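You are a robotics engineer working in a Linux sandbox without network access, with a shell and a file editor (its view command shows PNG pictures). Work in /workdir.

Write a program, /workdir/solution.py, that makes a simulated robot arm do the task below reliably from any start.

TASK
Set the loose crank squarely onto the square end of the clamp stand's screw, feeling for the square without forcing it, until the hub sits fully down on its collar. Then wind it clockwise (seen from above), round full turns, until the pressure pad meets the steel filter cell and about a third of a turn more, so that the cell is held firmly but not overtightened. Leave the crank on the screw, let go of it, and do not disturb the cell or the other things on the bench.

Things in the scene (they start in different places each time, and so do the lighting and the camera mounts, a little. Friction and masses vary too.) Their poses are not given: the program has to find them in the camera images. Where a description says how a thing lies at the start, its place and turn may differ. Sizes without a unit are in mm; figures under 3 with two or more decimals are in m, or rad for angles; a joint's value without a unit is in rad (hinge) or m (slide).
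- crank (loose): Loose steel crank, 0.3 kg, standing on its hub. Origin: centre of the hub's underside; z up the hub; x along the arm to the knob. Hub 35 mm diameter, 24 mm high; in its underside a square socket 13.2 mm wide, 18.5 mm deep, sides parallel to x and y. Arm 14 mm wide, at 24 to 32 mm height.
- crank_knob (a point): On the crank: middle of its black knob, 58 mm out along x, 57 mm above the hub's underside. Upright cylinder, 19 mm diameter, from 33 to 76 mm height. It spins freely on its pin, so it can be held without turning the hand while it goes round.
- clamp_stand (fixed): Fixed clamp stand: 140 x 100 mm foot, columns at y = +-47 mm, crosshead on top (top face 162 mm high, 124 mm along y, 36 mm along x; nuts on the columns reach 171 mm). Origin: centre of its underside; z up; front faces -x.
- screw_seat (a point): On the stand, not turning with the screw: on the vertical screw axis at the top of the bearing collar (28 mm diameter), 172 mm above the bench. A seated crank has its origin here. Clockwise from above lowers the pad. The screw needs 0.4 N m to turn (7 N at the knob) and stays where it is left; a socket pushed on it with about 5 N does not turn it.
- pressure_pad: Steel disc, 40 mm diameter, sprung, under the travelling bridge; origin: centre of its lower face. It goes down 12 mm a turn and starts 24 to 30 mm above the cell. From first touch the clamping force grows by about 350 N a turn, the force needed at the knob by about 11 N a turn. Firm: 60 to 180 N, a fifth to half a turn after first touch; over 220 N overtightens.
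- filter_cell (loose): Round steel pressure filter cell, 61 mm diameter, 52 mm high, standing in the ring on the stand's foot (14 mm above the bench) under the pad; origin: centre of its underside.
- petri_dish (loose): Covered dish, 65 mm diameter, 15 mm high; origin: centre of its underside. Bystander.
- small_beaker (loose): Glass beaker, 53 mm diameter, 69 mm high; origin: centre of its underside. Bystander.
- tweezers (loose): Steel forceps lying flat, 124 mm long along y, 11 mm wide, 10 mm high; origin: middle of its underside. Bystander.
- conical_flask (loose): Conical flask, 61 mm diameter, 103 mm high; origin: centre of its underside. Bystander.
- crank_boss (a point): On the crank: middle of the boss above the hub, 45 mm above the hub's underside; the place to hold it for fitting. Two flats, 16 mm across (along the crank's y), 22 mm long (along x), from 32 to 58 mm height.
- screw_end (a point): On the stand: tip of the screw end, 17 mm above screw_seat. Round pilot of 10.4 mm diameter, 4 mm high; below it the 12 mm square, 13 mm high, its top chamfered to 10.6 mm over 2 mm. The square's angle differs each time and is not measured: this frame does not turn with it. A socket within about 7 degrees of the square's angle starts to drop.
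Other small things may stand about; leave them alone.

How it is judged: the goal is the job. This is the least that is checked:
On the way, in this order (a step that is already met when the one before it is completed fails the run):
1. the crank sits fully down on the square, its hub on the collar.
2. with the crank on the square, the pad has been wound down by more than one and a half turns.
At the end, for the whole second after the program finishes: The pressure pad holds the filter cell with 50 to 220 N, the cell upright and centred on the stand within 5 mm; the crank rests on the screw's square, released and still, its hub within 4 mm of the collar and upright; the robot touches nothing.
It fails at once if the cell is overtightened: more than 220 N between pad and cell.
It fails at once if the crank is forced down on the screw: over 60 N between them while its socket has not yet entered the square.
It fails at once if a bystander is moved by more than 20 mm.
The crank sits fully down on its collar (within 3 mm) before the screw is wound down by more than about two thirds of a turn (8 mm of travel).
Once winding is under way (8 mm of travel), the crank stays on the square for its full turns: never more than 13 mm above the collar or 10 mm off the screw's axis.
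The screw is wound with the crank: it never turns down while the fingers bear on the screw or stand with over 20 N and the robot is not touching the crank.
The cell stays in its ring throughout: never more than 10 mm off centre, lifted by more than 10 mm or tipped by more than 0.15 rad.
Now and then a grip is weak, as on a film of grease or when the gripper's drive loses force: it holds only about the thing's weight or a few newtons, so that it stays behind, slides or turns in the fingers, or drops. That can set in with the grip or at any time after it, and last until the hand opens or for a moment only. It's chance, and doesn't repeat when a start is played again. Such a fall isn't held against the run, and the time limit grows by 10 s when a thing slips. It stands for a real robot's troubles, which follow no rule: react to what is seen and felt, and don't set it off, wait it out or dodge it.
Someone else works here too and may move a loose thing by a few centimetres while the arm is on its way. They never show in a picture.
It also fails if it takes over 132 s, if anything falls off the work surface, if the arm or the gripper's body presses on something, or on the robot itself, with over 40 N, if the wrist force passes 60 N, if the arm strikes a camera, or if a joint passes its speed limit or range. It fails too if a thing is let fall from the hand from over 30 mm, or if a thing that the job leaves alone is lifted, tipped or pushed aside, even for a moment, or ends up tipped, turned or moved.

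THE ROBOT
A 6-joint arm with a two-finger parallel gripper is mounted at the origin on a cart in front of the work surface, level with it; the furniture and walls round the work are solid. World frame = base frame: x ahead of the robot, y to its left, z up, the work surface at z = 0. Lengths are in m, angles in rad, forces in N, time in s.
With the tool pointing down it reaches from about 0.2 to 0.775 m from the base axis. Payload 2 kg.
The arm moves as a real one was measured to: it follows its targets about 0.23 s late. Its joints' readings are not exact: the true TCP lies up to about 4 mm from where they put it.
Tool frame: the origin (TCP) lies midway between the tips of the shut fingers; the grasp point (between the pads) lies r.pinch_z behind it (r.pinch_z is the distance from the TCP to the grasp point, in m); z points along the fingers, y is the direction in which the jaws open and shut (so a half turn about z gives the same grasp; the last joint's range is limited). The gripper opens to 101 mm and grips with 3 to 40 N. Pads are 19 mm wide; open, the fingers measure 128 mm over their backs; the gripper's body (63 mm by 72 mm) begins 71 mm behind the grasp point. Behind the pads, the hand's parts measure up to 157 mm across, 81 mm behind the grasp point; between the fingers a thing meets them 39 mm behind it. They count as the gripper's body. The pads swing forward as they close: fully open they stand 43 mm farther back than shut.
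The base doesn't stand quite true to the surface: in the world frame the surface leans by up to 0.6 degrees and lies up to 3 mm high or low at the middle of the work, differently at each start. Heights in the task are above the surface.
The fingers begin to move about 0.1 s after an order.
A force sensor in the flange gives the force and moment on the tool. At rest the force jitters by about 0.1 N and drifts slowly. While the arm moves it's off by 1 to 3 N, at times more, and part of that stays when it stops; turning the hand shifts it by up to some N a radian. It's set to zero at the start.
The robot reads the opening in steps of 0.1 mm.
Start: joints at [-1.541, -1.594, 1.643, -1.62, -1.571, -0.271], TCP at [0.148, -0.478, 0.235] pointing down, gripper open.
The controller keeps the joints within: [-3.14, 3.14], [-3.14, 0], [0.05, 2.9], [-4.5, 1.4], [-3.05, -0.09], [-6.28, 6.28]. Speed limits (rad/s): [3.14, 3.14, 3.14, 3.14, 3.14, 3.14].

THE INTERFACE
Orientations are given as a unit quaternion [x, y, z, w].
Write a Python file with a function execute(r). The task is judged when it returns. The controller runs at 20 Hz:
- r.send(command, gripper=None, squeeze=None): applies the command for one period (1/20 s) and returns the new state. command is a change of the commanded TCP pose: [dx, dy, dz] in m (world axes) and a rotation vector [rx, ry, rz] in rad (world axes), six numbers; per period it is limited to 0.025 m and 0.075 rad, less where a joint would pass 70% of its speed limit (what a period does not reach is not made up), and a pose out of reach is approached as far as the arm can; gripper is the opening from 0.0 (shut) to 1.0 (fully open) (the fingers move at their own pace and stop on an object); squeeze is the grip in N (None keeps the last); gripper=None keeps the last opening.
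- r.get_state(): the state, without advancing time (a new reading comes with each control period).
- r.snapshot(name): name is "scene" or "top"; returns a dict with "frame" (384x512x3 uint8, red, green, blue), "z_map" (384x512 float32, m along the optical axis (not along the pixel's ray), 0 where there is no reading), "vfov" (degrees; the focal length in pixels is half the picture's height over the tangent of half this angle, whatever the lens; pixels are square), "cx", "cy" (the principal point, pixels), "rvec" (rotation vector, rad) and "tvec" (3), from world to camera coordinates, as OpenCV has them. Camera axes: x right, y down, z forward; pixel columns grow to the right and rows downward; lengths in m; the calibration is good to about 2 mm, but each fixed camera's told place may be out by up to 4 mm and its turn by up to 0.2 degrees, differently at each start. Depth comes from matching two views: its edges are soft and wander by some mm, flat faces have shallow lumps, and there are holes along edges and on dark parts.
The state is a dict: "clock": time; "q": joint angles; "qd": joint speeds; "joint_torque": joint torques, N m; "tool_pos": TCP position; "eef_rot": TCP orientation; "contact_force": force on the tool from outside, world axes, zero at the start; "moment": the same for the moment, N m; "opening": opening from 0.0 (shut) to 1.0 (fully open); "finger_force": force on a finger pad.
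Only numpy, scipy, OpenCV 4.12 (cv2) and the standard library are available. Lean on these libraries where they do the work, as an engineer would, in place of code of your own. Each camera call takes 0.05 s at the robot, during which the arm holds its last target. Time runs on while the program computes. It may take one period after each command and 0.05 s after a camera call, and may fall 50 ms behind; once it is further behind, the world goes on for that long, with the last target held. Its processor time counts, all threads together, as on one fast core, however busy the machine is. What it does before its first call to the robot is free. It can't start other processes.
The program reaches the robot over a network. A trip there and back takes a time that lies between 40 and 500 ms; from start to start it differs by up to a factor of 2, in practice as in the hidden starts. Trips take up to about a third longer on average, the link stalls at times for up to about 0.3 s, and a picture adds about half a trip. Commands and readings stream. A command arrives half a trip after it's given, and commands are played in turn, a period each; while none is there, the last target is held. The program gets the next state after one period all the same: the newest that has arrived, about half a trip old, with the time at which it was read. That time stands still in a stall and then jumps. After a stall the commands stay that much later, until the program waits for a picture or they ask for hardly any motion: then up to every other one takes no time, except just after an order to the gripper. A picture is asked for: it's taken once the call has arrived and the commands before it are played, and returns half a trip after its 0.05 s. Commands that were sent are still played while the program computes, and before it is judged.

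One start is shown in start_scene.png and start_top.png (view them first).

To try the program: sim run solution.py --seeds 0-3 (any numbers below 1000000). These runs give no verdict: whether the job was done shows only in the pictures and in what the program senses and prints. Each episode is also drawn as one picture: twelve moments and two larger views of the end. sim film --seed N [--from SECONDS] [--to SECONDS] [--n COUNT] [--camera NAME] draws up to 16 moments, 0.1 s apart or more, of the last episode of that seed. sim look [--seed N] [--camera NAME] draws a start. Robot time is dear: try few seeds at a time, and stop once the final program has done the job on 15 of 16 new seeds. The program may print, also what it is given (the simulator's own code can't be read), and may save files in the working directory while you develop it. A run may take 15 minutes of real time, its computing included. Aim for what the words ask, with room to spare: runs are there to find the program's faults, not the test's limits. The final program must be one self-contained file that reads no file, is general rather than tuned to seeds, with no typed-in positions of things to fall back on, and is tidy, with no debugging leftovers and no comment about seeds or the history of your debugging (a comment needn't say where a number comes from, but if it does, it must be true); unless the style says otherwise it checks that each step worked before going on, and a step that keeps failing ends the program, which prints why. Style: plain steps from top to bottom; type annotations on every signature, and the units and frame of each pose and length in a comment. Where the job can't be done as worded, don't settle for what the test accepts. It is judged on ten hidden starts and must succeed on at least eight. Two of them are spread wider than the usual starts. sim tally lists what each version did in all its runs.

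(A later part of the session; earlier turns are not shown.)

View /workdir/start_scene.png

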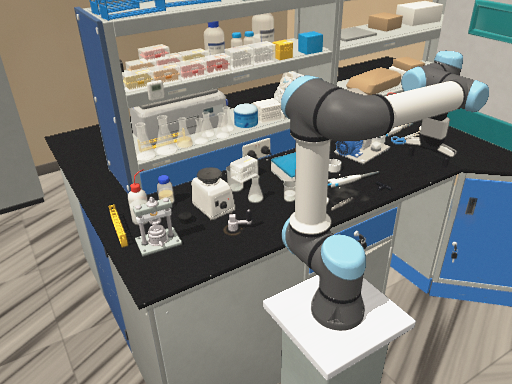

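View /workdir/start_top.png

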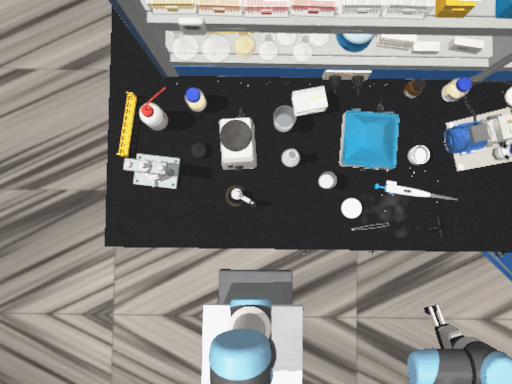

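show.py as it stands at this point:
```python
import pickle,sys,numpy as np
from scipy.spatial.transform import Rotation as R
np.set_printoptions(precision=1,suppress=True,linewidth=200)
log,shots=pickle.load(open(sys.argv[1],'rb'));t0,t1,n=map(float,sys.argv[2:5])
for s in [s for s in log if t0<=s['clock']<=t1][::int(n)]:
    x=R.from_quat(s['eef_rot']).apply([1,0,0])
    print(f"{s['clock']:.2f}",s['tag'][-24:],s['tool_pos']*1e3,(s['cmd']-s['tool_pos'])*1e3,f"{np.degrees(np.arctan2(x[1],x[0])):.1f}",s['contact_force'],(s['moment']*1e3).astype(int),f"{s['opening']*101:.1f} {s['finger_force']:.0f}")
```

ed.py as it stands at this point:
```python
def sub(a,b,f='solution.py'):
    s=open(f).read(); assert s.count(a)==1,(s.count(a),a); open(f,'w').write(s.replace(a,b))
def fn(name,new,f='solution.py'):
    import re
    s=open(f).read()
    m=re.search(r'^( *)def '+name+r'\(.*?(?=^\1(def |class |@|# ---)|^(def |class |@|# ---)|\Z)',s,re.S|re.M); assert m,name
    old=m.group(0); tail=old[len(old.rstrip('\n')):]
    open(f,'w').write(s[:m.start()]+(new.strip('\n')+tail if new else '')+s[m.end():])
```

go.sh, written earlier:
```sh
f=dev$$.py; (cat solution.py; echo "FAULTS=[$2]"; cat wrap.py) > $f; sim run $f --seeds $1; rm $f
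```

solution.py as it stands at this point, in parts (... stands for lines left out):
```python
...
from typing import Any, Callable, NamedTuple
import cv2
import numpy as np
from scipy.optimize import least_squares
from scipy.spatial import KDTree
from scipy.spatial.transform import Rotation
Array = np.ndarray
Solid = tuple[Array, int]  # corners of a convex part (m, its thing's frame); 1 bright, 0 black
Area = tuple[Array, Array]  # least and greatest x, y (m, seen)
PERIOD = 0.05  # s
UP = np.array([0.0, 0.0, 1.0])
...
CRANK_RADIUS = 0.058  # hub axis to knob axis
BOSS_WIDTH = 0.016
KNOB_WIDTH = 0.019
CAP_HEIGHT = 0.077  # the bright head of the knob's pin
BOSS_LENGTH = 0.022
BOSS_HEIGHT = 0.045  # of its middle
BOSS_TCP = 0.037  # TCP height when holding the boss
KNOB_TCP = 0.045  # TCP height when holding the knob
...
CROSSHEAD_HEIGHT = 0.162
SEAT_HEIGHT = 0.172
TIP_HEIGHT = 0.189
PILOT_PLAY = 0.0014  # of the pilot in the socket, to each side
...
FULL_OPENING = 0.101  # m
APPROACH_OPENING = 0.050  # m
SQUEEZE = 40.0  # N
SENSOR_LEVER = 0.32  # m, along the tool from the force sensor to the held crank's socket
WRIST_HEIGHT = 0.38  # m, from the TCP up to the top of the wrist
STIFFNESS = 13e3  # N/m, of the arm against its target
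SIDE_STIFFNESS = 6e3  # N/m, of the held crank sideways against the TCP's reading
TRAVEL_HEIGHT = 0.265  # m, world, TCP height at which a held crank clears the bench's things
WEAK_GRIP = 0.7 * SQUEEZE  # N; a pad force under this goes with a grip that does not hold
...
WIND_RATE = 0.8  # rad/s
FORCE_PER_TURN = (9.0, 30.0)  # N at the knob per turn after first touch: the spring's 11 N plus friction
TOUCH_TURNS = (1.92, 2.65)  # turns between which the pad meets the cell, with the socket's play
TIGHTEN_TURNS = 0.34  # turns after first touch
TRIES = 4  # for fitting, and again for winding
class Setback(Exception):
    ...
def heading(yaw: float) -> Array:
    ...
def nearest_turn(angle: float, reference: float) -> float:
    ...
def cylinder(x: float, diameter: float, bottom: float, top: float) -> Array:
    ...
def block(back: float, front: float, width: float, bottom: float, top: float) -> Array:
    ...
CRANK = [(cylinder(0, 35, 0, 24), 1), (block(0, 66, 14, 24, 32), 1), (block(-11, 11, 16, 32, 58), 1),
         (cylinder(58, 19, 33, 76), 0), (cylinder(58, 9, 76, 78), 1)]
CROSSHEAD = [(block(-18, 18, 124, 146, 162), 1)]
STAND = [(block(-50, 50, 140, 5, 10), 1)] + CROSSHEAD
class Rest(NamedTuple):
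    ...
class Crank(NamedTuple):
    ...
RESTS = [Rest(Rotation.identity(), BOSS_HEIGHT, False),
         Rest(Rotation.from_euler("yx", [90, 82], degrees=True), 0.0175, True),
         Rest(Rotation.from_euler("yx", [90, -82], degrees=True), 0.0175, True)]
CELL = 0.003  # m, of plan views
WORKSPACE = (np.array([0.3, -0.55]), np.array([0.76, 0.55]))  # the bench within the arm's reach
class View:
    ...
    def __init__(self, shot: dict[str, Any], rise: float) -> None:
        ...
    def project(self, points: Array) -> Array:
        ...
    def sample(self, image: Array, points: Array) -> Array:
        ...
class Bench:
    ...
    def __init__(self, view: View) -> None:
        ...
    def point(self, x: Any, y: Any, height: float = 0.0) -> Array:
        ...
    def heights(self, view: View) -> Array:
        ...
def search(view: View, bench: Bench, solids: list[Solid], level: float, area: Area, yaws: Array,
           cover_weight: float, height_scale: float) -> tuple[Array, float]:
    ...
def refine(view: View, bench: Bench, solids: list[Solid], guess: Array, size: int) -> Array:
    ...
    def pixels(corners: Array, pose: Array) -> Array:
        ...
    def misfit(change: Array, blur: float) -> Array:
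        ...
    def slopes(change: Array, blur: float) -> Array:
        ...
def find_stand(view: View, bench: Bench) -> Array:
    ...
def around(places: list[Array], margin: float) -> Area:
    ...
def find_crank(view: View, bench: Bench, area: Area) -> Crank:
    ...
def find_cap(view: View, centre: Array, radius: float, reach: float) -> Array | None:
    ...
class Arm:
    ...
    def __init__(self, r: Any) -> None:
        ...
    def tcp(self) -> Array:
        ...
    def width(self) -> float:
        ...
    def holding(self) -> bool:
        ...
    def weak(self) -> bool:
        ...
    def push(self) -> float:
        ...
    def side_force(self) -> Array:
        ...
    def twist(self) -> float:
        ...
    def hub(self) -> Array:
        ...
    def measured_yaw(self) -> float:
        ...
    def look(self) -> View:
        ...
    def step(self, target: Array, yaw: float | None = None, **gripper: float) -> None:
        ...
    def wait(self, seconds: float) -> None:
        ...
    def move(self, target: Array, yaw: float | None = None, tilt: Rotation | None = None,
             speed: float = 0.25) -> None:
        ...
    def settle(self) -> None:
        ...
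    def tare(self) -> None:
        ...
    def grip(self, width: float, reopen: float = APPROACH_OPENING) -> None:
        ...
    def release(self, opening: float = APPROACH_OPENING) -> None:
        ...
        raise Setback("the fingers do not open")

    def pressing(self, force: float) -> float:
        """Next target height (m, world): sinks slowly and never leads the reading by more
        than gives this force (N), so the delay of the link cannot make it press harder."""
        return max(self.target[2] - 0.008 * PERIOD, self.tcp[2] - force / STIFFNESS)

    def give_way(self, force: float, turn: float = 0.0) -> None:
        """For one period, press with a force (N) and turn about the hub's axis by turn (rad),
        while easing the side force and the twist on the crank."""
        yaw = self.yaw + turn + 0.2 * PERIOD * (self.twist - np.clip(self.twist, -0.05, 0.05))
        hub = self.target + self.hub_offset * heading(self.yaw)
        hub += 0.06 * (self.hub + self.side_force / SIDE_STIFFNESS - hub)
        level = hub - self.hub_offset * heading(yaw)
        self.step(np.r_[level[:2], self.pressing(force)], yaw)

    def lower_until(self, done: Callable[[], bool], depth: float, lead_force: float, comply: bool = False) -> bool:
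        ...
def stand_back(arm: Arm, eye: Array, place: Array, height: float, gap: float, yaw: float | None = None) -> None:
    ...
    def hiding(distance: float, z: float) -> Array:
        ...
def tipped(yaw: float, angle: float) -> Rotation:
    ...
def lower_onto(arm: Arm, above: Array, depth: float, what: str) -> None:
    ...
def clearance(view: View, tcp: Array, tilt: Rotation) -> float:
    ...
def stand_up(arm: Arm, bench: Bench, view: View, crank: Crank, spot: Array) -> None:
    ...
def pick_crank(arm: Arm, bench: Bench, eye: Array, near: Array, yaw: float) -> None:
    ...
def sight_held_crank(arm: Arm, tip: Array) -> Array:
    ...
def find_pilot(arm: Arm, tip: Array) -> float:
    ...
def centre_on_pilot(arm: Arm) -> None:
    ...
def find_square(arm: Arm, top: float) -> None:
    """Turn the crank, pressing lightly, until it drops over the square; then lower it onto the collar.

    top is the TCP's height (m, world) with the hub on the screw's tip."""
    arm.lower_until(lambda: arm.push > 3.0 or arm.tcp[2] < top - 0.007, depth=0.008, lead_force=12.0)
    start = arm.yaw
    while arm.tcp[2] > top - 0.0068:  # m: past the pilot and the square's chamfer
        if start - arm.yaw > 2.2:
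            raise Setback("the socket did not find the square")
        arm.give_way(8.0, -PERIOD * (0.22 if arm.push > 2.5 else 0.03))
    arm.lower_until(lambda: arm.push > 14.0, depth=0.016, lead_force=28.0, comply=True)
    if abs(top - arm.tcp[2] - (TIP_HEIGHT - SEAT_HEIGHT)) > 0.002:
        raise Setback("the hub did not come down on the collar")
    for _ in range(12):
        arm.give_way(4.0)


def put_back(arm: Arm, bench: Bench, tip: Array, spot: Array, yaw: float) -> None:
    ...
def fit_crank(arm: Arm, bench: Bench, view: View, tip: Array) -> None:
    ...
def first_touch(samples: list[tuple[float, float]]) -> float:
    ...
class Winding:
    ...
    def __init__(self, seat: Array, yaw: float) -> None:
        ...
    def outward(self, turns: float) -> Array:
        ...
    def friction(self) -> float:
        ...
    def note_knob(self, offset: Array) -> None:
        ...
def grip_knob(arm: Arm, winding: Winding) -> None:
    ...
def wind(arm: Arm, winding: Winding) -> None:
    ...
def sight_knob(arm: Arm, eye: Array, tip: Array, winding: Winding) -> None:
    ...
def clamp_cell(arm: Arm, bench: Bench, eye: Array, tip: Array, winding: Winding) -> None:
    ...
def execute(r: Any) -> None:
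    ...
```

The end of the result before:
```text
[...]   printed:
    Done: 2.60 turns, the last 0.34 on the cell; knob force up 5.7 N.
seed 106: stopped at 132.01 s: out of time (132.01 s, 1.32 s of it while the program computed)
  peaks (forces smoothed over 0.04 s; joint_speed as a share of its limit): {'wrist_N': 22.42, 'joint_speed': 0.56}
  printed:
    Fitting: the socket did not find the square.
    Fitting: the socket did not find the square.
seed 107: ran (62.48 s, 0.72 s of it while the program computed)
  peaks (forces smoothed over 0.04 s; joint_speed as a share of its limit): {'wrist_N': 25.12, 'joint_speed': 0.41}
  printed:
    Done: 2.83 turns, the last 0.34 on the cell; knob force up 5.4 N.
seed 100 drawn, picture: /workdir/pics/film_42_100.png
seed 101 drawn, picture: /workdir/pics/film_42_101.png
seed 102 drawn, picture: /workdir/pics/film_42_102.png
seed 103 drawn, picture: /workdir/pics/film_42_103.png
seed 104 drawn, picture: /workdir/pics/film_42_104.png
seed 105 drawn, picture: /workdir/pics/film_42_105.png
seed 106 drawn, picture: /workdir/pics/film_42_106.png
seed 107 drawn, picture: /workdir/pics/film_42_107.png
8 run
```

```bash
cd /workdir; sed -i 's/^TRIES = 4/TRIES = 1/' solution.py; sed 's/^        put_back(arm.*/        raise Setback("x")/' -i.bak solution.py; sh go.sh 106 | tee out.txt; sh go.sh 101 | tee out2.txt; mv solution.py.bak solution.py; sed -i 's/^TRIES = 1/TRIES = 4/' solution.py; python3 show.py $(grep -o 'data/run.*' out.txt) 19 60 6;  python3 show.py $(grep -o 'data/run.*' out2.txt) 22 60 8
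```

```text
seed 106: ran (44.61 s, 0.87 s of it while the program computed)
  peaks (forces smoothed over 0.04 s; joint_speed as a share of its limit): {'wrist_N': 11.17, 'joint_speed': 0.56}
  printed:
    Fitting: the socket did not find the square.
    Stopped: x.
    data/run_227201470_2342.pkl
seed 106 drawn, picture: /workdir/pics/film_43_106.png
1 run
seed 101: ran (72.74 s, 1.23 s of it while the program computed)
  peaks (forces smoothed over 0.04 s; joint_speed as a share of its limit): {'wrist_N': 18.11, 'joint_speed': 0.57}
  printed:
    Done: 2.41 turns, the last 0.34 on the cell; knob force up 5.5 N.
    data/run_227283448_2368.pkl
seed 101 drawn, picture: /workdir/pics/film_44_101.png
1 run
19.06 it_crank/find_pilot/move [599.2 263.9 239.9] [0.2 0.4 0. ] -4.9 [-2.  -1.5 -1.9] [-20  69  27] 14.7 35
19.38 it_crank/find_pilot/move [599.2 263.9 239.9] [ 2.7  7.9 -5.7] -4.9 [-1.9 -1.1 -1.7] [-12  87  17] 14.7 35
19.67 k/find_pilot/tare/settle [599.3 264.3 239.7] [ 2.6  7.5 -5.4] -4.9 [-2.1 -1.6 -2.4] [-64  75  29] 14.7 35
19.98 k/find_pilot/tare/settle [601.2 270.1 235.2] [ 0.7  1.7 -0.9] -4.9 [-1.5 -1.6 -2.2] [ 0 48 24] 14.7 35
20.28 ank/find_pilot/tare/wait [601.7 271.6 234. ] [0.2 0.2 0.2] -4.9 [-2.  -1.8 -2.5] [-41  52  43] 14.7 35
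20.58 k/find_pilot/lower_until [601.7 271.8 233.9] [ 0.1  0.  -0.1] -4.9 [-2.1 -2.1 -2.4] [-27  58  42] 14.7 35
20.89 k/find_pilot/lower_until [601.7 271.8 233.9] [ 0.1  0.  -1.1] -4.9 [-2.1 -1.9 -2.4] [-32  65  47] 14.7 35
21.18 k/find_pilot/lower_until [601.8 271.8 233.6] [ 0.1  0.  -0.9] -4.9 [-1.8 -2.1 -2.1] [-36  65  40] 14.7 35
21.48 k/find_pilot/lower_until [601.7 271.8 232.6] [ 0.1  0.  -1. ] -4.9 [-1.9 -1.7 -2.2] [-37  59  36] 14.7 35
21.77 k/find_pilot/lower_until [601.7 271.8 232.4] [ 0.1  0.  -1. ] -4.9 [-1.9 -1.8 -2. ] [-24  64  43] 14.7 35
22.06 k/find_pilot/lower_until [601.7 271.8 231.5] [ 0.1  0.  -1. ] -4.9 [-2.3 -1.7 -2.2] [-29  64  35] 14.7 35
22.38 k/find_pilot/lower_until [601.7 271.8 231.1] [ 0.1  0.  -1. ] -4.9 [-1.9 -2.  -2.1] [-21  57  28] 14.7 35
22.69 k/find_pilot/lower_until [601.7 271.8 230.4] [ 0.1  0.  -1. ] -4.9 [-2.3 -1.5 -2.2] [-27  56  38] 14.7 35
22.96 k/find_pilot/lower_until [601.7 271.8 229.9] [ 0.1  0.  -1. ] -4.9 [-2.1 -1.5 -2.4] [-20  60  37] 14.7 35
23.27 k/find_pilot/lower_until [601.7 271.8 229.3] [ 0.1  0.  -1. ] -4.9 [-2.2 -1.6 -2. ] [-35  62  35] 14.7 35
23.58 k/find_pilot/lower_until [601.7 271.8 228.7] [ 0.1  0.  -1. ] -4.9 [-2.1 -1.8 -2.1] [-25  68  36] 14.7 35
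23.88 k/find_pilot/lower_until [601.8 271.8 228.4] [ 0.   0.  -1.1] -4.9 [-2.7 -2.   1.9] [-98 318  33] 14.7 35
24.17 fit_crank/find_pilot [601.9 271.8 228.3] [-0.  -0.  -0.4] -4.9 [-3.7 -2.1  5.8] [-183  626   33] 14.7 36
24.48 fit_crank/find_pilot [602.  271.8 228.3] [-0.1 -0.2 -0.4] -4.9 [-3.1 -2.   5.3] [-125  473   38] 14.7 36
24.79 fit_crank/find_pilot [601.9 271.8 228.3] [-0.2 -1.1 -0.4] -4.9 [-2.9 -1.7  4.6] [-102  380   33] 14.7 36
25.07 fit_crank/find_pilot [602.  271.7 228.3] [-0.3 -1.9 -0.4] -4.9 [-2.8 -1.5  4.6] [ 16 345  40] 14.7 36
25.39 fit_crank/find_pilot [601.9 271.1 228.3] [-0.3 -2.1 -0.4] -4.9 [-1.9 -0.9  3.4] [288  29  29] 14.7 36
25.68 fit_crank/find_pilot [601.8 270.2 228.2] [-0.3 -2.1 -0.4] -4.9 [-2.2 -0.9  2.3] [223  -9  42] 14.7 36
25.98 lot/lower_until/give_way [601.5 269.1 227.6] [ 0.1 -1.1 -1. ] -4.9 [-2.2 -1.5 -2.6] [-16  65  28] 14.7 35
26.28 lot/lower_until/give_way [601.4 268.2 227.5] [ 0.2  0.  -1. ] -4.9 [-2.2 -1.4 -2.3] [-11  65  25] 14.7 35
26.58 lot/lower_until/give_way [601.5 267.9 226.7] [ 0.1  0.2 -0.9] -4.9 [-2.2 -1.3 -1.9] [-28  72  26] 14.7 35
26.89 lot/lower_until/give_way [601.5 268.1 226.2] [ 0.1 -0.  -1. ] -4.9 [-2.6 -1.5 -2.3] [-28  62  31] 14.7 35
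27.19 it_crank/centre_on_pilot [601.5 268.1 225.6] [ 1.3  0.9 -0.5] -4.9 [-1.9 -1.2 -2.3] [-13  49  18] 14.7 35
27.49 it_crank/centre_on_pilot [601.5 268.1 225. ] [0.1 2.2 0.2] -4.9 [-2.1 -1.4 -1.7] [-31  75  32] 14.7 35
27.67 it_crank/centre_on_pilot [601.9 268.3 224.9] [-2.1  1.1  0.3] -4.9 [-2.  -1.8 -2.2] [-37  72  27] 14.7 35
28.07 it_crank/centre_on_pilot [601.9 269.7 224.8] [-2.4 -2.2  0.3] -4.9 [-2.1 -4.2 -2.4] [-970  -26   41] 14.7 35
28.38 it_crank/centre_on_pilot [600.6 269.6 224.8] [ 0.4 -3.5  0.3] -4.9 [-1.  -2.8 -3.1] [-507 -312   25] 14.7 35
28.68 it_crank/centre_on_pilot [599.9 268.4 225. ] [ 2.9 -2.1  0.1] -4.9 [ 2.1 -1.2 -2. ] [  111 -1279    25] 14.6 35
28.99 it_crank/centre_on_pilot [600.3 266.6 224.9] [3.5 1.5 0.2] -4.9 [-0.9 -1.2 -1.9] [   0 -291   25] 14.6 35
29.27 it_crank/centre_on_pilot [601.8 266.2 224.8] [1.1 3.7 0.3] -4.9 [-1.9 -1.  -2.6] [238  74  33] 14.6 35
29.57 it_crank/centre_on_pilot [603.3 267.2 224.8] [-2.4  3.   0.3] -4.9 [-2.  -1.2 -2.3] [-21  55  23] 14.6 35
29.88 ank/centre_on_pilot/move [603.2 269.1 224.8] [-3.4 -0.   0.3] -4.9 [-1.8 -1.7 -2.4] [-17  48  15] 14.6 35
30.18 /find_square/lower_until [601.8 269.7 224.8] [ 0.3 -1.9 -0.1] -4.9 [-1.4 -4.3 -2.1] [-971  -37   28] 14.6 35
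30.47 /find_square/lower_until [600.3 269.4 224.9] [ 1.8 -1.6 -0.6] -4.9 [-0.  -1.8 -2.3] [-165 -714   29] 14.6 35
30.77 /find_square/lower_until [601.3 268.3 224.8] [ 0.9 -0.4 -0.6] -4.9 [-1.6 -1.8 -2.1] [-33  64  37] 14.6 35
31.08 /find_square/lower_until [602.  267.9 224.3] [ 0.1 -0.1 -0.6] -4.9 [-2.4 -1.5  0.3] [ 28 207  35] 14.6 35
31.39 /find_square/lower_until [602.1 267.9 224.2] [ 0.1 -0.  -0.6] -4.9 [-2.6 -1.1  0.9] [ 20 260  34] 14.6 35
31.68 ank/find_square/give_way [602.1 267.9 224. ] [ 0.   0.2 -0.2] -4.9 [-3.  -1.5  2.7] [-21 411  32] 14.6 36
31.98 ank/find_square/give_way [602.1 267.9 224. ] [ 0.   0.4 -0.3] -5.0 [-2.9 -1.6  3.6] [-20 427  13] 14.6 36
32.29 ank/find_square/give_way [602.2 268.  224. ] [ 0.   0.4 -0.3] -7.7 [-1.8 -1.9  2.6] [-52 142  45] 14.6 36
32.58 ank/find_square/give_way [602.3 268.2 224. ] [ 0.1  0.5 -0.3] -11.2 [-2.  -1.1  3.1] [-118   74   37] 14.6 36
32.88 ank/find_square/give_way [602.3 268.4 224.1] [ 0.1  0.4 -0.3] -15.0 [-2.7 -0.9  3.1] [-119   49   47] 14.6 36
33.19 ank/find_square/give_way [602.4 268.6 224. ] [ 0.2  0.4 -0.3] -18.9 [-1.7 -2.1  3. ] [-121   54   41] 14.6 36
33.49 ank/find_square/give_way [602.6 268.8 224. ] [ 0.2  0.4 -0.3] -22.7 [-1.9 -1.4  3.1] [-110   44   46] 14.6 36
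33.78 ank/find_square/give_way [602.7 268.9 224. ] [ 0.2  0.4 -0.3] -26.3 [-0.8 -0.7  2.6] [-92  10  22] 14.6 36
34.08 ank/find_square/give_way [602.9 269.1 224. ] [ 0.2  0.4 -0.3] -30.1 [-1.8 -0.9  2.4] [-159  -52   31] 14.6 36
34.38 ank/find_square/give_way [603.  269.2 224. ] [ 0.3  0.4 -0.3] -33.9 [-1.5 -1.5  2.8] [-169  -28   31] 14.6 36
34.69 ank/find_square/give_way [603.2 269.4 224. ] [ 0.3  0.3 -0.3] -37.8 [-1.1 -1.5  2.6] [-173  -16   40] 14.6 36
34.98 ank/find_square/give_way [603.4 269.5 223.9] [ 0.3  0.3 -0.3] -41.5 [-0.8 -0.8  2.3] [-154  -31   29] 14.6 36
35.28 ank/find_square/give_way [603.6 269.6 223.9] [ 0.4  0.3 -0.3] -45.3 [-1.3 -1.2  1.9] [-142  -80   45] 14.6 36
35.58 ank/find_square/give_way [603.8 269.7 223.8] [ 0.4  0.3 -0.3] -48.9 [-0.5 -0.4  2.3] [-202 -149   37] 14.6 36
35.89 ank/find_square/give_way [604.  269.8 223.8] [ 0.4  0.3 -0.3] -52.9 [-0.  -1.   2.2] [-240 -132   27] 14.6 36
36.17 ank/find_square/give_way [603.9 269.9 223.2] [ 0.6  0.2 -0.3] -56.5 [-2.  -1.4 -1.8] [-281  343   30] 14.6 35
36.48 ank/find_square/give_way [604.1 269.9 223.2] [ 0.3  0.1 -0.3] -60.4 [-1.8 -1.8 -1.3] [-373  495   25] 14.6 35
36.77 ank/find_square/give_way [604.1 269.9 222.8] [ 0.2  0.1 -0.3] -62.8 [-2.7 -1.5 -0.1] [-433  814   19] 14.6 35
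37.09 ank/find_square/give_way [604.1 269.9 222.6] [ 0.1  0.  -0.3] -63.5 [-2.8 -1.2 -0.4] [-461  861   33] 14.6 35
37.38 ank/find_square/give_way [604.  269.8 222.5] [ 0.1  0.  -0.3] -64.1 [-2.6 -1.  -0.2] [-445  837   16] 14.6 35
37.67 ank/find_square/give_way [604.1 269.9 222.3] [ 0.  -0.  -0.3] -64.6 [-1.7 -1.2  1. ] [-214  484   19] 14.6 35
37.99 ank/find_square/give_way [604.1 269.8 222.3] [ 0.2  0.1 -0.3] -65.1 [-0.7 -0.4  0.7] [-87 132  15] 14.6 35
38.27 ank/find_square/give_way [604.1 269.8 222.2] [ 0.4  0.2 -0.3] -66.3 [-0.7 -0.7  1.5] [-214  150   35] 14.6 36
38.59 ank/find_square/give_way [604.3 269.9 222.2] [ 0.4  0.1 -0.3] -69.2 [-0.8 -0.5  2.7] [-210  193   24] 14.6 36
38.88 ank/find_square/give_way [604.3 270.  222.2] [ 0.6  0.1 -0.3] -72.7 [-3.8 -1.4  4.4] [-341 1248    0] 14.6 36
39.18 ank/find_square/give_way [604.3 269.8 222.2] [ 0.5  0.1 -0.3] -76.4 [-5.4 -2.6  5.5] [-752 2015   33] 14.7 36
39.49 ank/find_square/give_way [604.4 269.6 222.2] [ 0.2  0.1 -0.3] -80.3 [-5.5 -3.8  7.4] [-1311  2252    32] 14.7 36
39.77 ank/find_square/give_way [604.5 269.8 222.4] [ 0.1 -0.1 -0.3] -83.9 [-5.4 -2.4  8.8] [-875 1908   86] 14.7 36
40.08 ank/find_square/give_way [604.5 269.7 222.5] [ 0.1 -0.2 -0.3] -87.7 [-3.4 -2.   7.5] [-710 1545   65] 14.7 36
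40.39 ank/find_square/give_way [604.5 269.6 222.7] [ 0.2 -0.1 -0.3] -91.7 [-2.9 -2.4  8.3] [-482 1201   41] 14.6 36
40.67 ank/find_square/give_way [605.1 269.6 223.3] [-0.2 -0.2 -0.5] -95.2 [ 2.1  0.1 10.2] [  63 -355    2] 14.6 37
40.98 ank/find_square/give_way [605.3 269.6 223.7] [ 0.1 -0.1 -0.3] -99.1 [ 1.5 -0.1 10.9] [ -30 -268   -8] 14.6 37
41.28 ank/find_square/give_way [605.4 269.5 223.7] [ 0.5 -0.1 -0.3] -102.9 [ 1.3 -0.4  8.7] [-132 -112   -6] 14.6 37
41.58 ank/find_square/give_way [605.6 269.4 223.9] [ 0.4 -0.1 -0.3] -106.7 [ 1.3 -0.8  5.9] [-182  107   -9] 14.6 36
41.88 ank/find_square/give_way [605.9 269.4 224. ] [ 0.3 -0.2 -0.3] -110.5 [ 0.5 -0.1  5.9] [-176  160   -7] 14.6 36
42.19 ank/find_square/give_way [606.2 269.3 224.1] [ 0.3 -0.2 -0.3] -114.4 [ 1.3 -1.4  4.9] [-187   37  -32] 14.6 36
42.49 ank/find_square/give_way [606.4 269.2 224.1] [ 0.4 -0.2 -0.3] -118.2 [ 1.2 -0.9  4.5] [-190   31  -20] 14.6 36
42.76 ank/find_square/give_way [606.5 269.  224.1] [ 0.4 -0.3 -0.3] -121.6 [ 1.3 -0.7  4. ] [-187   50  -34] 14.6 36
22.03 k/find_pilot/lower_until [608.8 224.7 224.6] [ 0.2  0.  -0.8] -8.7 [-2.3 -2.9 -2.7] [  65  -36 -152] 14.7 35
22.43 k/find_pilot/lower_until [608.8 224.7 223.7] [ 0.2  0.  -0.9] -8.7 [-2.1 -2.4 -3.2] [  56  -27 -157] 14.7 35
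22.82 k/find_pilot/lower_until [608.8 224.7 222.8] [ 0.2  0.  -0.9] -8.7 [-2.1 -2.8 -3. ] [  57  -21 -152] 14.7 35
23.22 k/find_pilot/lower_until [608.8 224.7 222.3] [ 0.1 -0.  -1. ] -8.7 [-2.8 -2.5  0.9] [  -3  290 -149] 14.7 36
23.63 fit_crank/find_pilot [609.  224.8 222.1] [-0.1 -0.  -0.3] -8.7 [-3.5 -2.5  6.5] [ -81  605 -151] 14.7 36
24.02 fit_crank/find_pilot [609.  224.8 222.2] [-0.1 -0.8 -0.3] -8.7 [-3.4 -2.4  3.9] [   0  384 -161] 14.7 36
24.43 fit_crank/find_pilot [608.9 224.6 222.2] [-0.3 -1.8 -0.3] -8.7 [-2.4 -1.6  3.4] [ 321  226 -139] 14.7 36
24.81 fit_crank/find_pilot [608.8 223.5 222.2] [-0.4 -1.9 -0.3] -8.7 [-2.  -1.5  2.2] [ 362  -58 -128] 14.7 36
25.22 fit_crank/find_pilot [608.4 222.2 221.7] [ 0.1 -1.6 -0.1] -8.7 [-2.2 -3.1 -3.4] [-106   17 -137] 14.7 35
25.62 lot/lower_until/give_way [608.2 221.  221.4] [ 0.3 -0.  -1. ] -8.7 [-1.4 -2.4 -3.3] [  44  -10 -138] 14.7 35
26.03 lot/lower_until/give_way [608.3 220.9 220.2] [ 0.2  0.  -0.9] -8.7 [-1.4 -2.3 -3.4] [  62  -10 -135] 14.7 35
26.42 it_crank/centre_on_pilot [608.3 220.9 219.5] [ 1.5  1.3 -0.3] -8.7 [-2. -2. -3.] [  62   -4 -135] 14.7 35
26.80 it_crank/centre_on_pilot [608.8 221.1 218.8] [-1.3  1.7  0.4] -8.7 [-1.9 -2.3 -3.1] [  53  -11 -126] 14.7 35
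27.23 it_crank/centre_on_pilot [608.4 222.4 218.7] [-2.1 -1.9  0.4] -8.7 [-1.8 -5.  -3.2] [-973  -32 -137] 14.7 35
27.62 it_crank/centre_on_pilot [606.7 221.6 218.9] [ 1.4 -2.9  0.3] -8.7 [ 0.6 -2.3 -3.7] [  96 -853 -112] 14.7 35
28.02 it_crank/centre_on_pilot [607.  219.4 218.8] [3.5 0.5 0.4] -8.7 [-1.6 -2.5 -3.7] [  64   12 -141] 14.7 35
28.42 it_crank/centre_on_pilot [609.3 219.2 218.8] [0.7 3.3 0.4] -8.7 [-1.7 -2.5 -2.8] [  58  -15 -142] 14.7 35
28.83 it_crank/centre_on_pilot [610.1 221.4 218.7] [-2.6  1.4  0.5] -8.7 [-3.1 -2.7 -3.6] [  75  267 -174] 14.7 35
29.22 ank/centre_on_pilot/move [608.6 222.4 218.7] [-0.5 -1.5  0.4] -8.7 [-1.8 -5.8 -3.5] [-996  -23 -174] 14.7 35
29.62 /find_square/lower_until [607.  222.2 218.8] [ 1.6 -1.7 -0.6] -8.7 [-0.7 -2.7 -3.9] [ -68 -506 -143] 14.7 35
30.02 /find_square/lower_until [608.1 220.7 218.5] [ 0.5 -0.2 -0.3] -8.7 [-1.9 -2.5 -3.8] [  66   -7 -129] 14.7 35
30.43 /find_square/lower_until [608.4 220.5 217.9] [ 0.2  0.  -0.5] -8.7 [-1.7 -2.4 -3.7] [  70  -15 -137] 14.7 35
30.81 /find_square/lower_until [608.4 220.5 217.3] [ 0.1  0.  -0.5] -8.7 [-1.8 -2.1 -2.5] [  41   -4 -135] 14.7 35
31.23 /find_square/lower_until [608.5 220.5 216.9] [ 0.1  0.  -0.4] -8.7 [-1.9 -2.6 -1.5] [  -2   76 -123] 14.7 35
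31.62 ank/find_square/give_way [608.5 220.5 216.6] [ 0.   0.  -0.2] -8.7 [-2.6 -2.6  0.1] [ -30  191 -119] 14.7 36
32.02 ank/find_square/give_way [608.5 220.5 216.4] [ 0.  -0.1 -0.2] -8.9 [-2.8 -2.8  1.6] [ -84  276 -106] 14.7 36
32.42 ank/find_square/give_way [608.6 220.4 216.4] [-0.  -0.1 -0.2] -12.7 [-3.5 -2.8  2.4] [-128  352  -73] 14.7 36
32.83 ank/find_square/give_way [608.6 220.3 216.6] [-0.1 -0.1 -0.2] -17.8 [-3.5 -1.7  4.3] [-145  487  -48] 14.7 36
33.23 ank/find_square/give_way [608.5 220.2 216.7] [-0.1 -0.1 -0.2] -22.7 [-3.5 -2.1  5.1] [-178  560  -68] 14.7 36
33.60 ank/find_square/give_way [608.5 220.1 216.9] [-0.2 -0.1 -0.2] -27.2 [-2.9 -1.4  5.1] [-152  544  -45] 14.7 36
34.02 ank/find_square/give_way [608.9 220.1 217.6] [-0.4 -0.1 -0.2] -32.4 [-0.8 -0.6  8.4] [ 141 -314  -78] 14.7 37
34.43 ank/find_square/give_way [608.8 220.  217.7] [-0.1 -0.1 -0.3] -37.4 [-1.  -1.1  4.9] [  20 -216  -92] 14.7 36
34.83 ank/find_square/give_way [608.8 219.9 217.8] [-0.1 -0.1 -0.2] -42.2 [-1.5 -1.1  4. ] [-47  55 -77] 14.7 36
35.23 ank/find_square/give_way [608.8 219.8 217.9] [-0.1 -0.1 -0.2] -47.2 [-1.2 -0.7  2.9] [-70  14 -51] 14.7 36
35.63 ank/find_square/give_way [608.8 219.7 218. ] [-0.1 -0.1 -0.2] -52.3 [-0.9 -0.8  2.1] [-122    5  -55] 14.7 36
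36.02 ank/find_square/give_way [608.8 219.6 217.9] [-0.1 -0.1 -0.2] -57.1 [-0.7 -0.8  1.7] [-140   14  -50] 14.7 36
36.42 ank/find_square/give_way [608.8 219.6 217.9] [-0.1 -0.1 -0.2] -61.9 [-0.9 -0.7  1.1] [-126   17  -20] 14.7 36
36.82 ank/find_square/give_way [608.8 219.5 217.9] [-0.1 -0.  -0.2] -66.7 [-0.3 -0.9  1. ] [-123  -11  -16] 14.7 36
37.23 ank/find_square/give_way [608.7 219.4 217.7] [-0.1 -0.  -0.2] -71.6 [ 0.2 -0.4  0.4] [-117  -49   -6] 14.7 36
37.63 ank/find_square/give_way [608.4 219.4 217.2] [ 0.2 -0.  -0.1] -76.3 [-0.8 -0.6 -3.2] [-106  362  -15] 14.7 35
38.02 ank/find_square/give_way [608.4 219.3 217. ] [ 0.1 -0.  -0.2] -80.7 [-0.9  0.1 -2.7] [-35 239  -6] 14.7 35
38.42 ank/find_square/give_way [608.3 219.3 216.5] [ 0.1  0.  -0.2] -82.0 [-0.6 -0.2 -3.2] [-16 266   0] 14.7 35
38.83 ank/find_square/give_way [608.3 219.3 216.3] [ 0.1  0.  -0.2] -82.3 [-0.   0.  -1.3] [-15 128 -13] 14.7 35
39.23 ank/find_square/give_way [608.2 219.3 215.8] [ 0.2  0.  -0.1] -82.6 [-0.4 -0.4 -3.5] [ 11 218  -3] 14.7 35
39.62 ank/find_square/give_way [608.2 219.3 215.6] [ 0.2  0.  -0.2] -82.9 [-0.3  0.  -3.5] [ -5 239  11] 14.7 35
40.02 are/lower_until/give_way [608.1 219.3 215.1] [ 0.1  0.  -1.5] -83.2 [-0.3 -0.  -2.9] [ 12 134  -2] 14.7 35
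40.41 are/lower_until/give_way [608.1 219.3 214.4] [ 0.2  0.  -1.6] -83.3 [ 0.  -0.1 -3.5] [21 73  6] 14.7 35
40.83 are/lower_until/give_way [608.1 219.3 212.8] [ 0.2  0.  -1.7] -82.9 [-0.2  0.1 -3.2] [26 28  8] 14.7 35
41.21 are/lower_until/give_way [608.1 219.3 211.4] [ 0.2  0.  -1.6] -82.5 [ 0.1  0.  -3. ] [15 39  9] 14.7 35
41.62 are/lower_until/give_way [608.1 219.3 210.1] [ 0.2  0.  -1.6] -82.1 [-0.  -0.2 -3.1] [ 4 85 -5] 14.7 35
42.02 are/lower_until/give_way [608.  219.3 208.7] [ 0.2  0.  -1.6] -81.6 [-0.3  0.2 -2.9] [ 11 109   5] 14.7 35
42.43 are/lower_until/give_way [608.  219.3 207.3] [ 0.2  0.  -1.6] -81.1 [ 0.   0.1 -3.1] [ -6 113   0] 14.7 35
42.83 are/lower_until/give_way [608.  219.3 206. ] [ 0.2  0.  -1.6] -80.7 [ 0.   0.1 -3.1] [  0 114   0] 14.7 35
43.23 are/lower_until/give_way [608.1 219.3 205.4] [-0.  -0.  -1.7] -80.3 [-3.4 -0.7  7.7] [-313 1307  -32] 14.7 37
43.62 ank/find_square/give_way [608.2 219.3 205.2] [-0.4 -0.1  0.1] -79.8 [-6.7 -1.5 15.7] [-479 2321  -68] 14.7 38
44.02 clamp_cell/release [607.9 219.3 205.4] [-0.3 -0.1  0. ] -79.5 [-2.  -0.3  4. ] [-12 645 -32] 14.7 36
44.43 clamp_cell/release [607.8 219.2 205.5] [-0.1 -0.1 -0. ] -79.4 [0.6 0.5 0.5] [ 155 -193   -2] 14.7 36
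44.83 lamp_cell/grip_knob/move [607.6 219.1 205.4] [ 0.5 -2.4  0.4] -79.4 [-0.2  0.1  0.3] [ 8  7 -6] 50.0 0
45.23 lamp_cell/grip_knob/move [607.7 218.9 205.5] [  8.1 -41.6   6.6] -79.4 [0.1 0.5 0.6] [19 24 -6] 50.0 0
45.63 ll/grip_knob/tare/settle [612.4 195.3 209.2] [  6.1 -31.9   5. ] -79.4 [-2.  -0.1  0.1] [ 18   5 -24] 50.0 0
46.02 ll/grip_knob/tare/settle [618.  166.4 213.8] [ 0.5 -3.   0.5] -79.4 [-0.5  0.5  0.1] [-23  -4 -30] 50.0 0
46.43 lamp_cell/grip_knob/tare [618.5 163.5 214.2] [ 0.  -0.1  0. ] -79.4 [-0.5  0.5  0.2] [ 11  17 -31] 50.0 0
46.81 lamp_cell/grip_knob/grip [618.5 163.4 214.3] [ 0. -0.  0.] -79.4 [-0.6  0.7 -0.3] [ 13   5 -26] 50.0 0
47.23 lamp_cell/grip_knob/grip [618.5 163.4 214.3] [0. 0. 0.] -79.4 [-0.4  0.6 -0.3] [ 17   7 -11] 32.3 0
47.62 lamp_cell/grip_knob/grip [618.6 163.4 214.4] [-0.1  0.  -0.1] -79.4 [-0.8  0.5  1.2] [-13  51 -29] 17.6 35
48.03 clamp_cell/wind [618.6 163.4 214.4] [-7.8 -0.9 -0.3] -79.4 [-0.5  0.5  1.5] [-14  47 -32] 17.6 35
48.42 clamp_cell/wind [615.3 162.9 214.4] [-22.5   1.5  -0.5] -79.4 [0.2 0.1 2. ] [ 15 -40  -8] 17.6 35
48.82 clamp_cell/wind [602.  162.7 214.5] [-26.    9.2  -0.9] -79.4 [ 7.7 -1.9  1.1] [ -584 -2485    18] 17.6 35
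49.21 clamp_cell/wind [585.1 167.  214.4] [-22.7  17.3  -1. ] -79.4 [ 5.6 -5.2  2.2] [-1722 -2032     0] 17.6 35
49.62 clamp_cell/wind [569.  177.2 214.1] [-15.7  23.1  -1. ] -79.4 [ 2.2 -8.9  5.2] [-2860  -859   -32] 17.6 35
50.02 clamp_cell/wind [557.5 191.2 213.9] [-8.  27.1 -0.9] -79.4 [ -2.1 -10.4   8. ] [-3447   831   -56] 17.6 36
50.42 clamp_cell/wind [550.8 208.6 213.7] [ 0.9 27.9 -0.6] -79.4 [ -7.7 -10.2   9.6] [-3171  2497   -77] 17.6 36
50.83 clamp_cell/wind [549.8 228.  213.5] [ 9.5 25.1 -0.4] -79.4 [-10.7  -7.2  10.2] [-2176  3389   -86] 17.6 36
51.23 clamp_cell/wind [554.8 245.5 213.5] [17.1 21.  -0.1] -79.4 [-10.8  -3.2   8. ] [-1253  3436   -50] 17.6 36
51.63 clamp_cell/wind [565.3 261.  213.5] [22.6 14.1  0.1] -79.4 [-9.7 -1.1  6.4] [-511 3251  -50] 17.6 36
52.03 clamp_cell/wind [580.  272.1 213.6] [26.1  6.2  0.3] -79.4 [-9.2  1.9  5.4] [  91 3017  -45] 17.6 35
52.42 clamp_cell/wind [597.  277.8 213.9] [27.3 -2.3  0.3] -79.3 [-7.8  2.7  4.1] [ 618 2774  -24] 17.6 35
52.83 clamp_cell/wind [615.3 278.  214.1] [ 25.3 -10.9   0.3] -79.3 [-7.5  4.6  3.5] [1254 2439  -33] 17.6 35
53.23 clamp_cell/wind [633.1 272.2 214.4] [ 20.5 -18.2   0.3] -79.3 [-5.8  7.2  2.6] [1950 1905   -6] 17.6 35
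53.62 clamp_cell/wind [647.3 261.8 214.7] [ 14.4 -24.4   0.2] -79.3 [-2.9  8.1  1.2] [2562 1082   -8] 17.6 35
54.02 clamp_cell/wind [658.3 246.5 215. ] [  6.  -27.3   0.1] -79.3 [0.2 9.4 0.5] [2962 -156    0] 17.6 35
54.43 clamp_cell/wind [663.9 228.4 215.2] [ -2.9 -27.3  -0.1] -79.3 [ 3.5  8.5 -0.1] [ 2852 -1580     6] 17.6 35
54.83 clamp_cell/wind [663.4 209.8 215.3] [-11.2 -24.8  -0.3] -79.4 [ 6.7  6.4 -1.2] [ 2191 -2375    24] 17.6 35
55.23 clamp_cell/wind [657.4 192.6 215.3] [-18.5 -20.2  -0.4] -79.4 [ 7.4  5.1 -1.8] [ 1474 -2728   -10] 17.6 35
55.62 clamp_cell/wind [646.  178.  215.2] [-23.9 -13.3  -0.6] -79.4 [ 7.9  2.6 -1.4] [  833 -2773     7] 17.6 35
56.02 clamp_cell/wind [630.8 167.8 215.1] [-26.9  -5.1  -0.8] -79.4 [ 7.4  1.3 -1.5] [  247 -2732    11] 17.6 35
56.42 clamp_cell/wind [613.1 163.  214.9] [-27.2   3.7  -0.9] -79.4 [ 7.2 -1.  -0.6] [ -310 -2627    25] 17.6 35
56.81 clamp_cell/wind [595.5 163.8 214.7] [-25.6  12.2  -0.9] -79.4 [ 7.  -2.1  0.6] [ -882 -2434    12] 17.6 35
57.23 clamp_cell/wind [577.5 170.9 214.4] [-19.6  19.1  -0.9] -79.4 [ 5.3 -5.2  2.1] [-1771 -1913    -7] 17.6 35
57.62 clamp_cell/wind [564.  182.1 214.2] [-13.3  24.9  -0.9] -79.4 [ 3.  -7.3  4.7] [-2509 -1007   -30] 17.6 36
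58.02 clamp_cell/wind [554.1 197.6 213.9] [-4.8 27.7 -0.7] -79.4 [-1.7 -8.6  5.8] [-2947   383   -31] 17.6 36
58.43 clamp_cell/wind [549.4 216.4 213.7] [ 4.1 26.8 -0.5] -79.4 [-6.6 -7.7  7. ] [-2719  1787   -54] 17.6 36
58.82 clamp_cell/wind [550.7 234.2 213.6] [12.5 24.6 -0.2] -79.4 [-7.9 -6.4  7.9] [-2046  2622   -51] 17.6 36
59.23 clamp_cell/wind [557.9 251.6 213.5] [19.4 18.9 -0. ] -79.4 [-9.2 -3.1  6.2] [-1270  2879   -59] 17.6 36
59.62 clamp_cell/wind [570.  265.5 213.5] [24.5 11.8  0.2] -79.4 [-8.3 -1.4  5.2] [-621 2873  -49] 17.6 36
```

```bash
cd /workdir; grep -n "TRIES =\|Setback(\"x\|        put_back" solution.py; python3 - <<'E'
from ed import *
sub('''    start = arm.yaw
    while arm.tcp[2] > top - 0.0068:  # m: past the pilot and the square's chamfer
        if start - arm.yaw > 2.2:
            raise Setback("the socket did not find the square")
        arm.give_way(8.0, -PERIOD * (0.22 if arm.push > 2.5 else 0.03))
''','''    sense, deepest = -1, 0.0
    for i in range(round(28 / PERIOD)):
        depth = top - arm.tcp[2]  # m: 4 mm on top of the square, 6 mm at the foot of its chamfer
        if depth > 0.0068:
            break
        deepest = max(deepest, depth)
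        if deepest > 0.0054 and depth < deepest - 0.0006:  # climbing the chamfer: the square lies behind
            sense, deepest = -sense, 0.0
        on_chamfer = depth > 0.0047
        if arm.push < 2.5 or (on_chamfer and np.linalg.norm(arm.side_force) > 2.5):
            rate = 0.025  # rad/s, while it sinks or shifts
        else:
            rate = 0.08 if on_chamfer else 0.22
        wobble = 0.004 * PERIOD * heading(4.0 * i * PERIOD) * on_chamfer  # m, world: along a circle of 1 mm
        arm.give_way(9.0, sense * rate * PERIOD, wobble)
    else:
        raise Setback("the socket did not find the square")
''')
sub('''turn: float = 0.0) -> None:
        """For one period, press with a force (N) and turn about the hub's axis by turn (rad),
        while easing the side force and the twist on the crank."""''','''turn: float = 0.0, shift: Array | float = 0.0) -> None:
        """For one period, press with a force (N), turn about the hub's axis (rad) and shift it (m, world),
        while easing the side force and the twist on the crank."""''')
sub("hub += 0.06 * (self.hub + self.side_force / SIDE_STIFFNESS - hub)","hub += shift + 0.06 * (self.hub + self.side_force / SIDE_STIFFNESS - hub)")
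E
cat > sq.py <<'E'
import pickle,sys,re,numpy as np
from scipy.spatial.transform import Rotation as R
for seed,f in re.findall(r'seed (\d+): .*?(data/run\S+)',open(sys.argv[1]).read(),re.S):
    log,_=pickle.load(open(f,'rb'));top=[s for s in log if s['tag'].endswith('find_pilot')]
    if not top: continue
    w=[s for s in log if s['tag'].endswith('find_square/give_way')][:-12];z=[s for s in log if s['tag'].endswith('find_pilot/tare')][-1]
    print('seed',seed,len(w)/20,'s')
    print('  '+' | '.join(f"{np.degrees(np.arctan2(*R.from_quat(s['eef_rot']).apply([1,0,0])[1::-1])):.0f} {(top[9]['tool_pos'][2]-s['tool_pos'][2])*1e3:.1f} {np.hypot(*(s['moment']-z['moment'])[:2])/.32:.1f}" for s in w[::10]))
E
(sh go.sh 106; sh go.sh 101-101; sh go.sh 108-111) > out.txt; grep -v drawn out.txt; python3 sq.py out.txt
```

```text
59:TRIES = 4  # for fitting, and again for winding
707:        put_back(arm, bench, tip, spot, spot_yaw)
seed 106: ran (75.7 s, 1.0 s of it while the program computed)
  peaks (forces smoothed over 0.04 s; joint_speed as a share of its limit): {'wrist_N': 17.77, 'joint_speed': 0.56}
  printed:
    Done: 2.70 turns, the last 0.34 on the cell; knob force up 4.7 N.
    data/run_227419749_2429.pkl
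1 run
seed 101: ran (81.42 s, 0.96 s of it while the program computed)
  peaks (forces smoothed over 0.04 s; joint_speed as a share of its limit): {'wrist_N': 17.36, 'joint_speed': 0.57}
  printed:
    Done: 2.38 turns, the last 0.34 on the cell; knob force up 5.3 N.
    data/run_227508670_2452.pkl
1 run
seed 108: ran (70.68 s, 1.72 s of it while the program computed)
  peaks (forces smoothed over 0.04 s; joint_speed as a share of its limit): {'wrist_N': 19.07, 'joint_speed': 0.6}; upsets: ['crank was moved 27 mm at 3.3 s']
  printed:
    Fitting: the crank is not to be seen resting on the bench.
    Done: 2.66 turns, the last 0.34 on the cell; knob force up 5.4 N.
    data/run_227592514_2478.pkl
seed 109: ran (65.5 s, 0.97 s of it while the program computed)
  peaks (forces smoothed over 0.04 s; joint_speed as a share of its limit): {'wrist_N': 17.08, 'joint_speed': 0.54}
  printed:
    Done: 2.63 turns, the last 0.34 on the cell; knob force up 4.8 N.
    data/run_227590843_2477.pkl
seed 110: ran (63.92 s, 0.92 s of it while the program computed)
  peaks (forces smoothed over 0.04 s; joint_speed as a share of its limit): {'wrist_N': 22.23, 'joint_speed': 0.52}
  printed:
    Done: 2.87 turns, the last 0.34 on the cell; knob force up 5.5 N.
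    data/run_227587533_2479.pkl
seed 111: ran (82.52 s, 1.33 s of it while the program computed)
  peaks (forces smoothed over 0.04 s; joint_speed as a share of its limit): {'wrist_N': 25.23, 'joint_speed': 0.61}
  printed:
    Fitting: the grip gave way.
    Done: 2.79 turns, the last 0.34 on the cell; knob force up 5.4 N.
    weak (9.2, 24.891964495182037) (11.3, 24.238235901957523)
    data/run_227616120_2480.pkl
4 run
seed 106 7.25 s
  -5 3.9 0.5 | -5 4.2 1.1 | -9 4.2 0.2 | -16 4.2 0.3 | -22 4.2 0.4 | -28 4.2 0.4 | -34 4.3 0.6 | -41 4.3 0.6 | -47 4.4 0.7 | -53 4.4 1.1 | -60 5.1 1.9 | -64 5.6 5.7 | -65 5.8 6.5 | -66 5.9 0.8 | -67 6.7 2.8
seed 101 17.75 s
  -9 5.5 0.6 | -9 5.7 1.4 | -11 5.8 6.2 | -12 5.7 3.2 | -13 5.7 2.7 | -14 5.8 5.5 | -15 5.7 2.9 | -16 5.6 2.9 | -17 5.6 5.1 | -17 5.5 3.1 | -18 5.4 3.0 | -19 5.4 4.7 | -20 5.4 3.6 | -20 5.3 2.9 | -21 5.3 4.2 | -22 5.2 4.2 | -23 5.1 2.7 | -22 5.1 3.8 | -21 5.2 4.4 | -20 5.1 2.6 | -19 5.2 3.2 | -18 5.2 4.7 | -17 5.2 2.4 | -16 5.3 2.9 | -15 5.4 4.8 | -14 5.4 2.4 | -14 5.4 2.9 | -12 5.6 4.6 | -11 5.6 2.6 | -11 5.7 2.8 | -9 5.9 4.6 | -9 5.9 2.7 | -8 6.1 1.2 | -6 6.0 1.1 | -4 6.1 1.0 | -2 6.6 2.2
seed 108 0.0 s
  
seed 109 0.0 s
  
seed 110 0.65 s
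  -4 6.1 0.4 | -5 6.7 0.7
seed 111 5.2 s
  7 4.0 0.7 | 5 4.2 0.9 | -0 4.3 0.4 | -7 4.4 0.5 | -13 4.6 0.2 | -19 4.8 1.3 | -24 5.4 1.5 | -25 5.7 3.8 | -26 6.0 1.9 | -26 6.2 1.5 | -28 6.7 2.4
```

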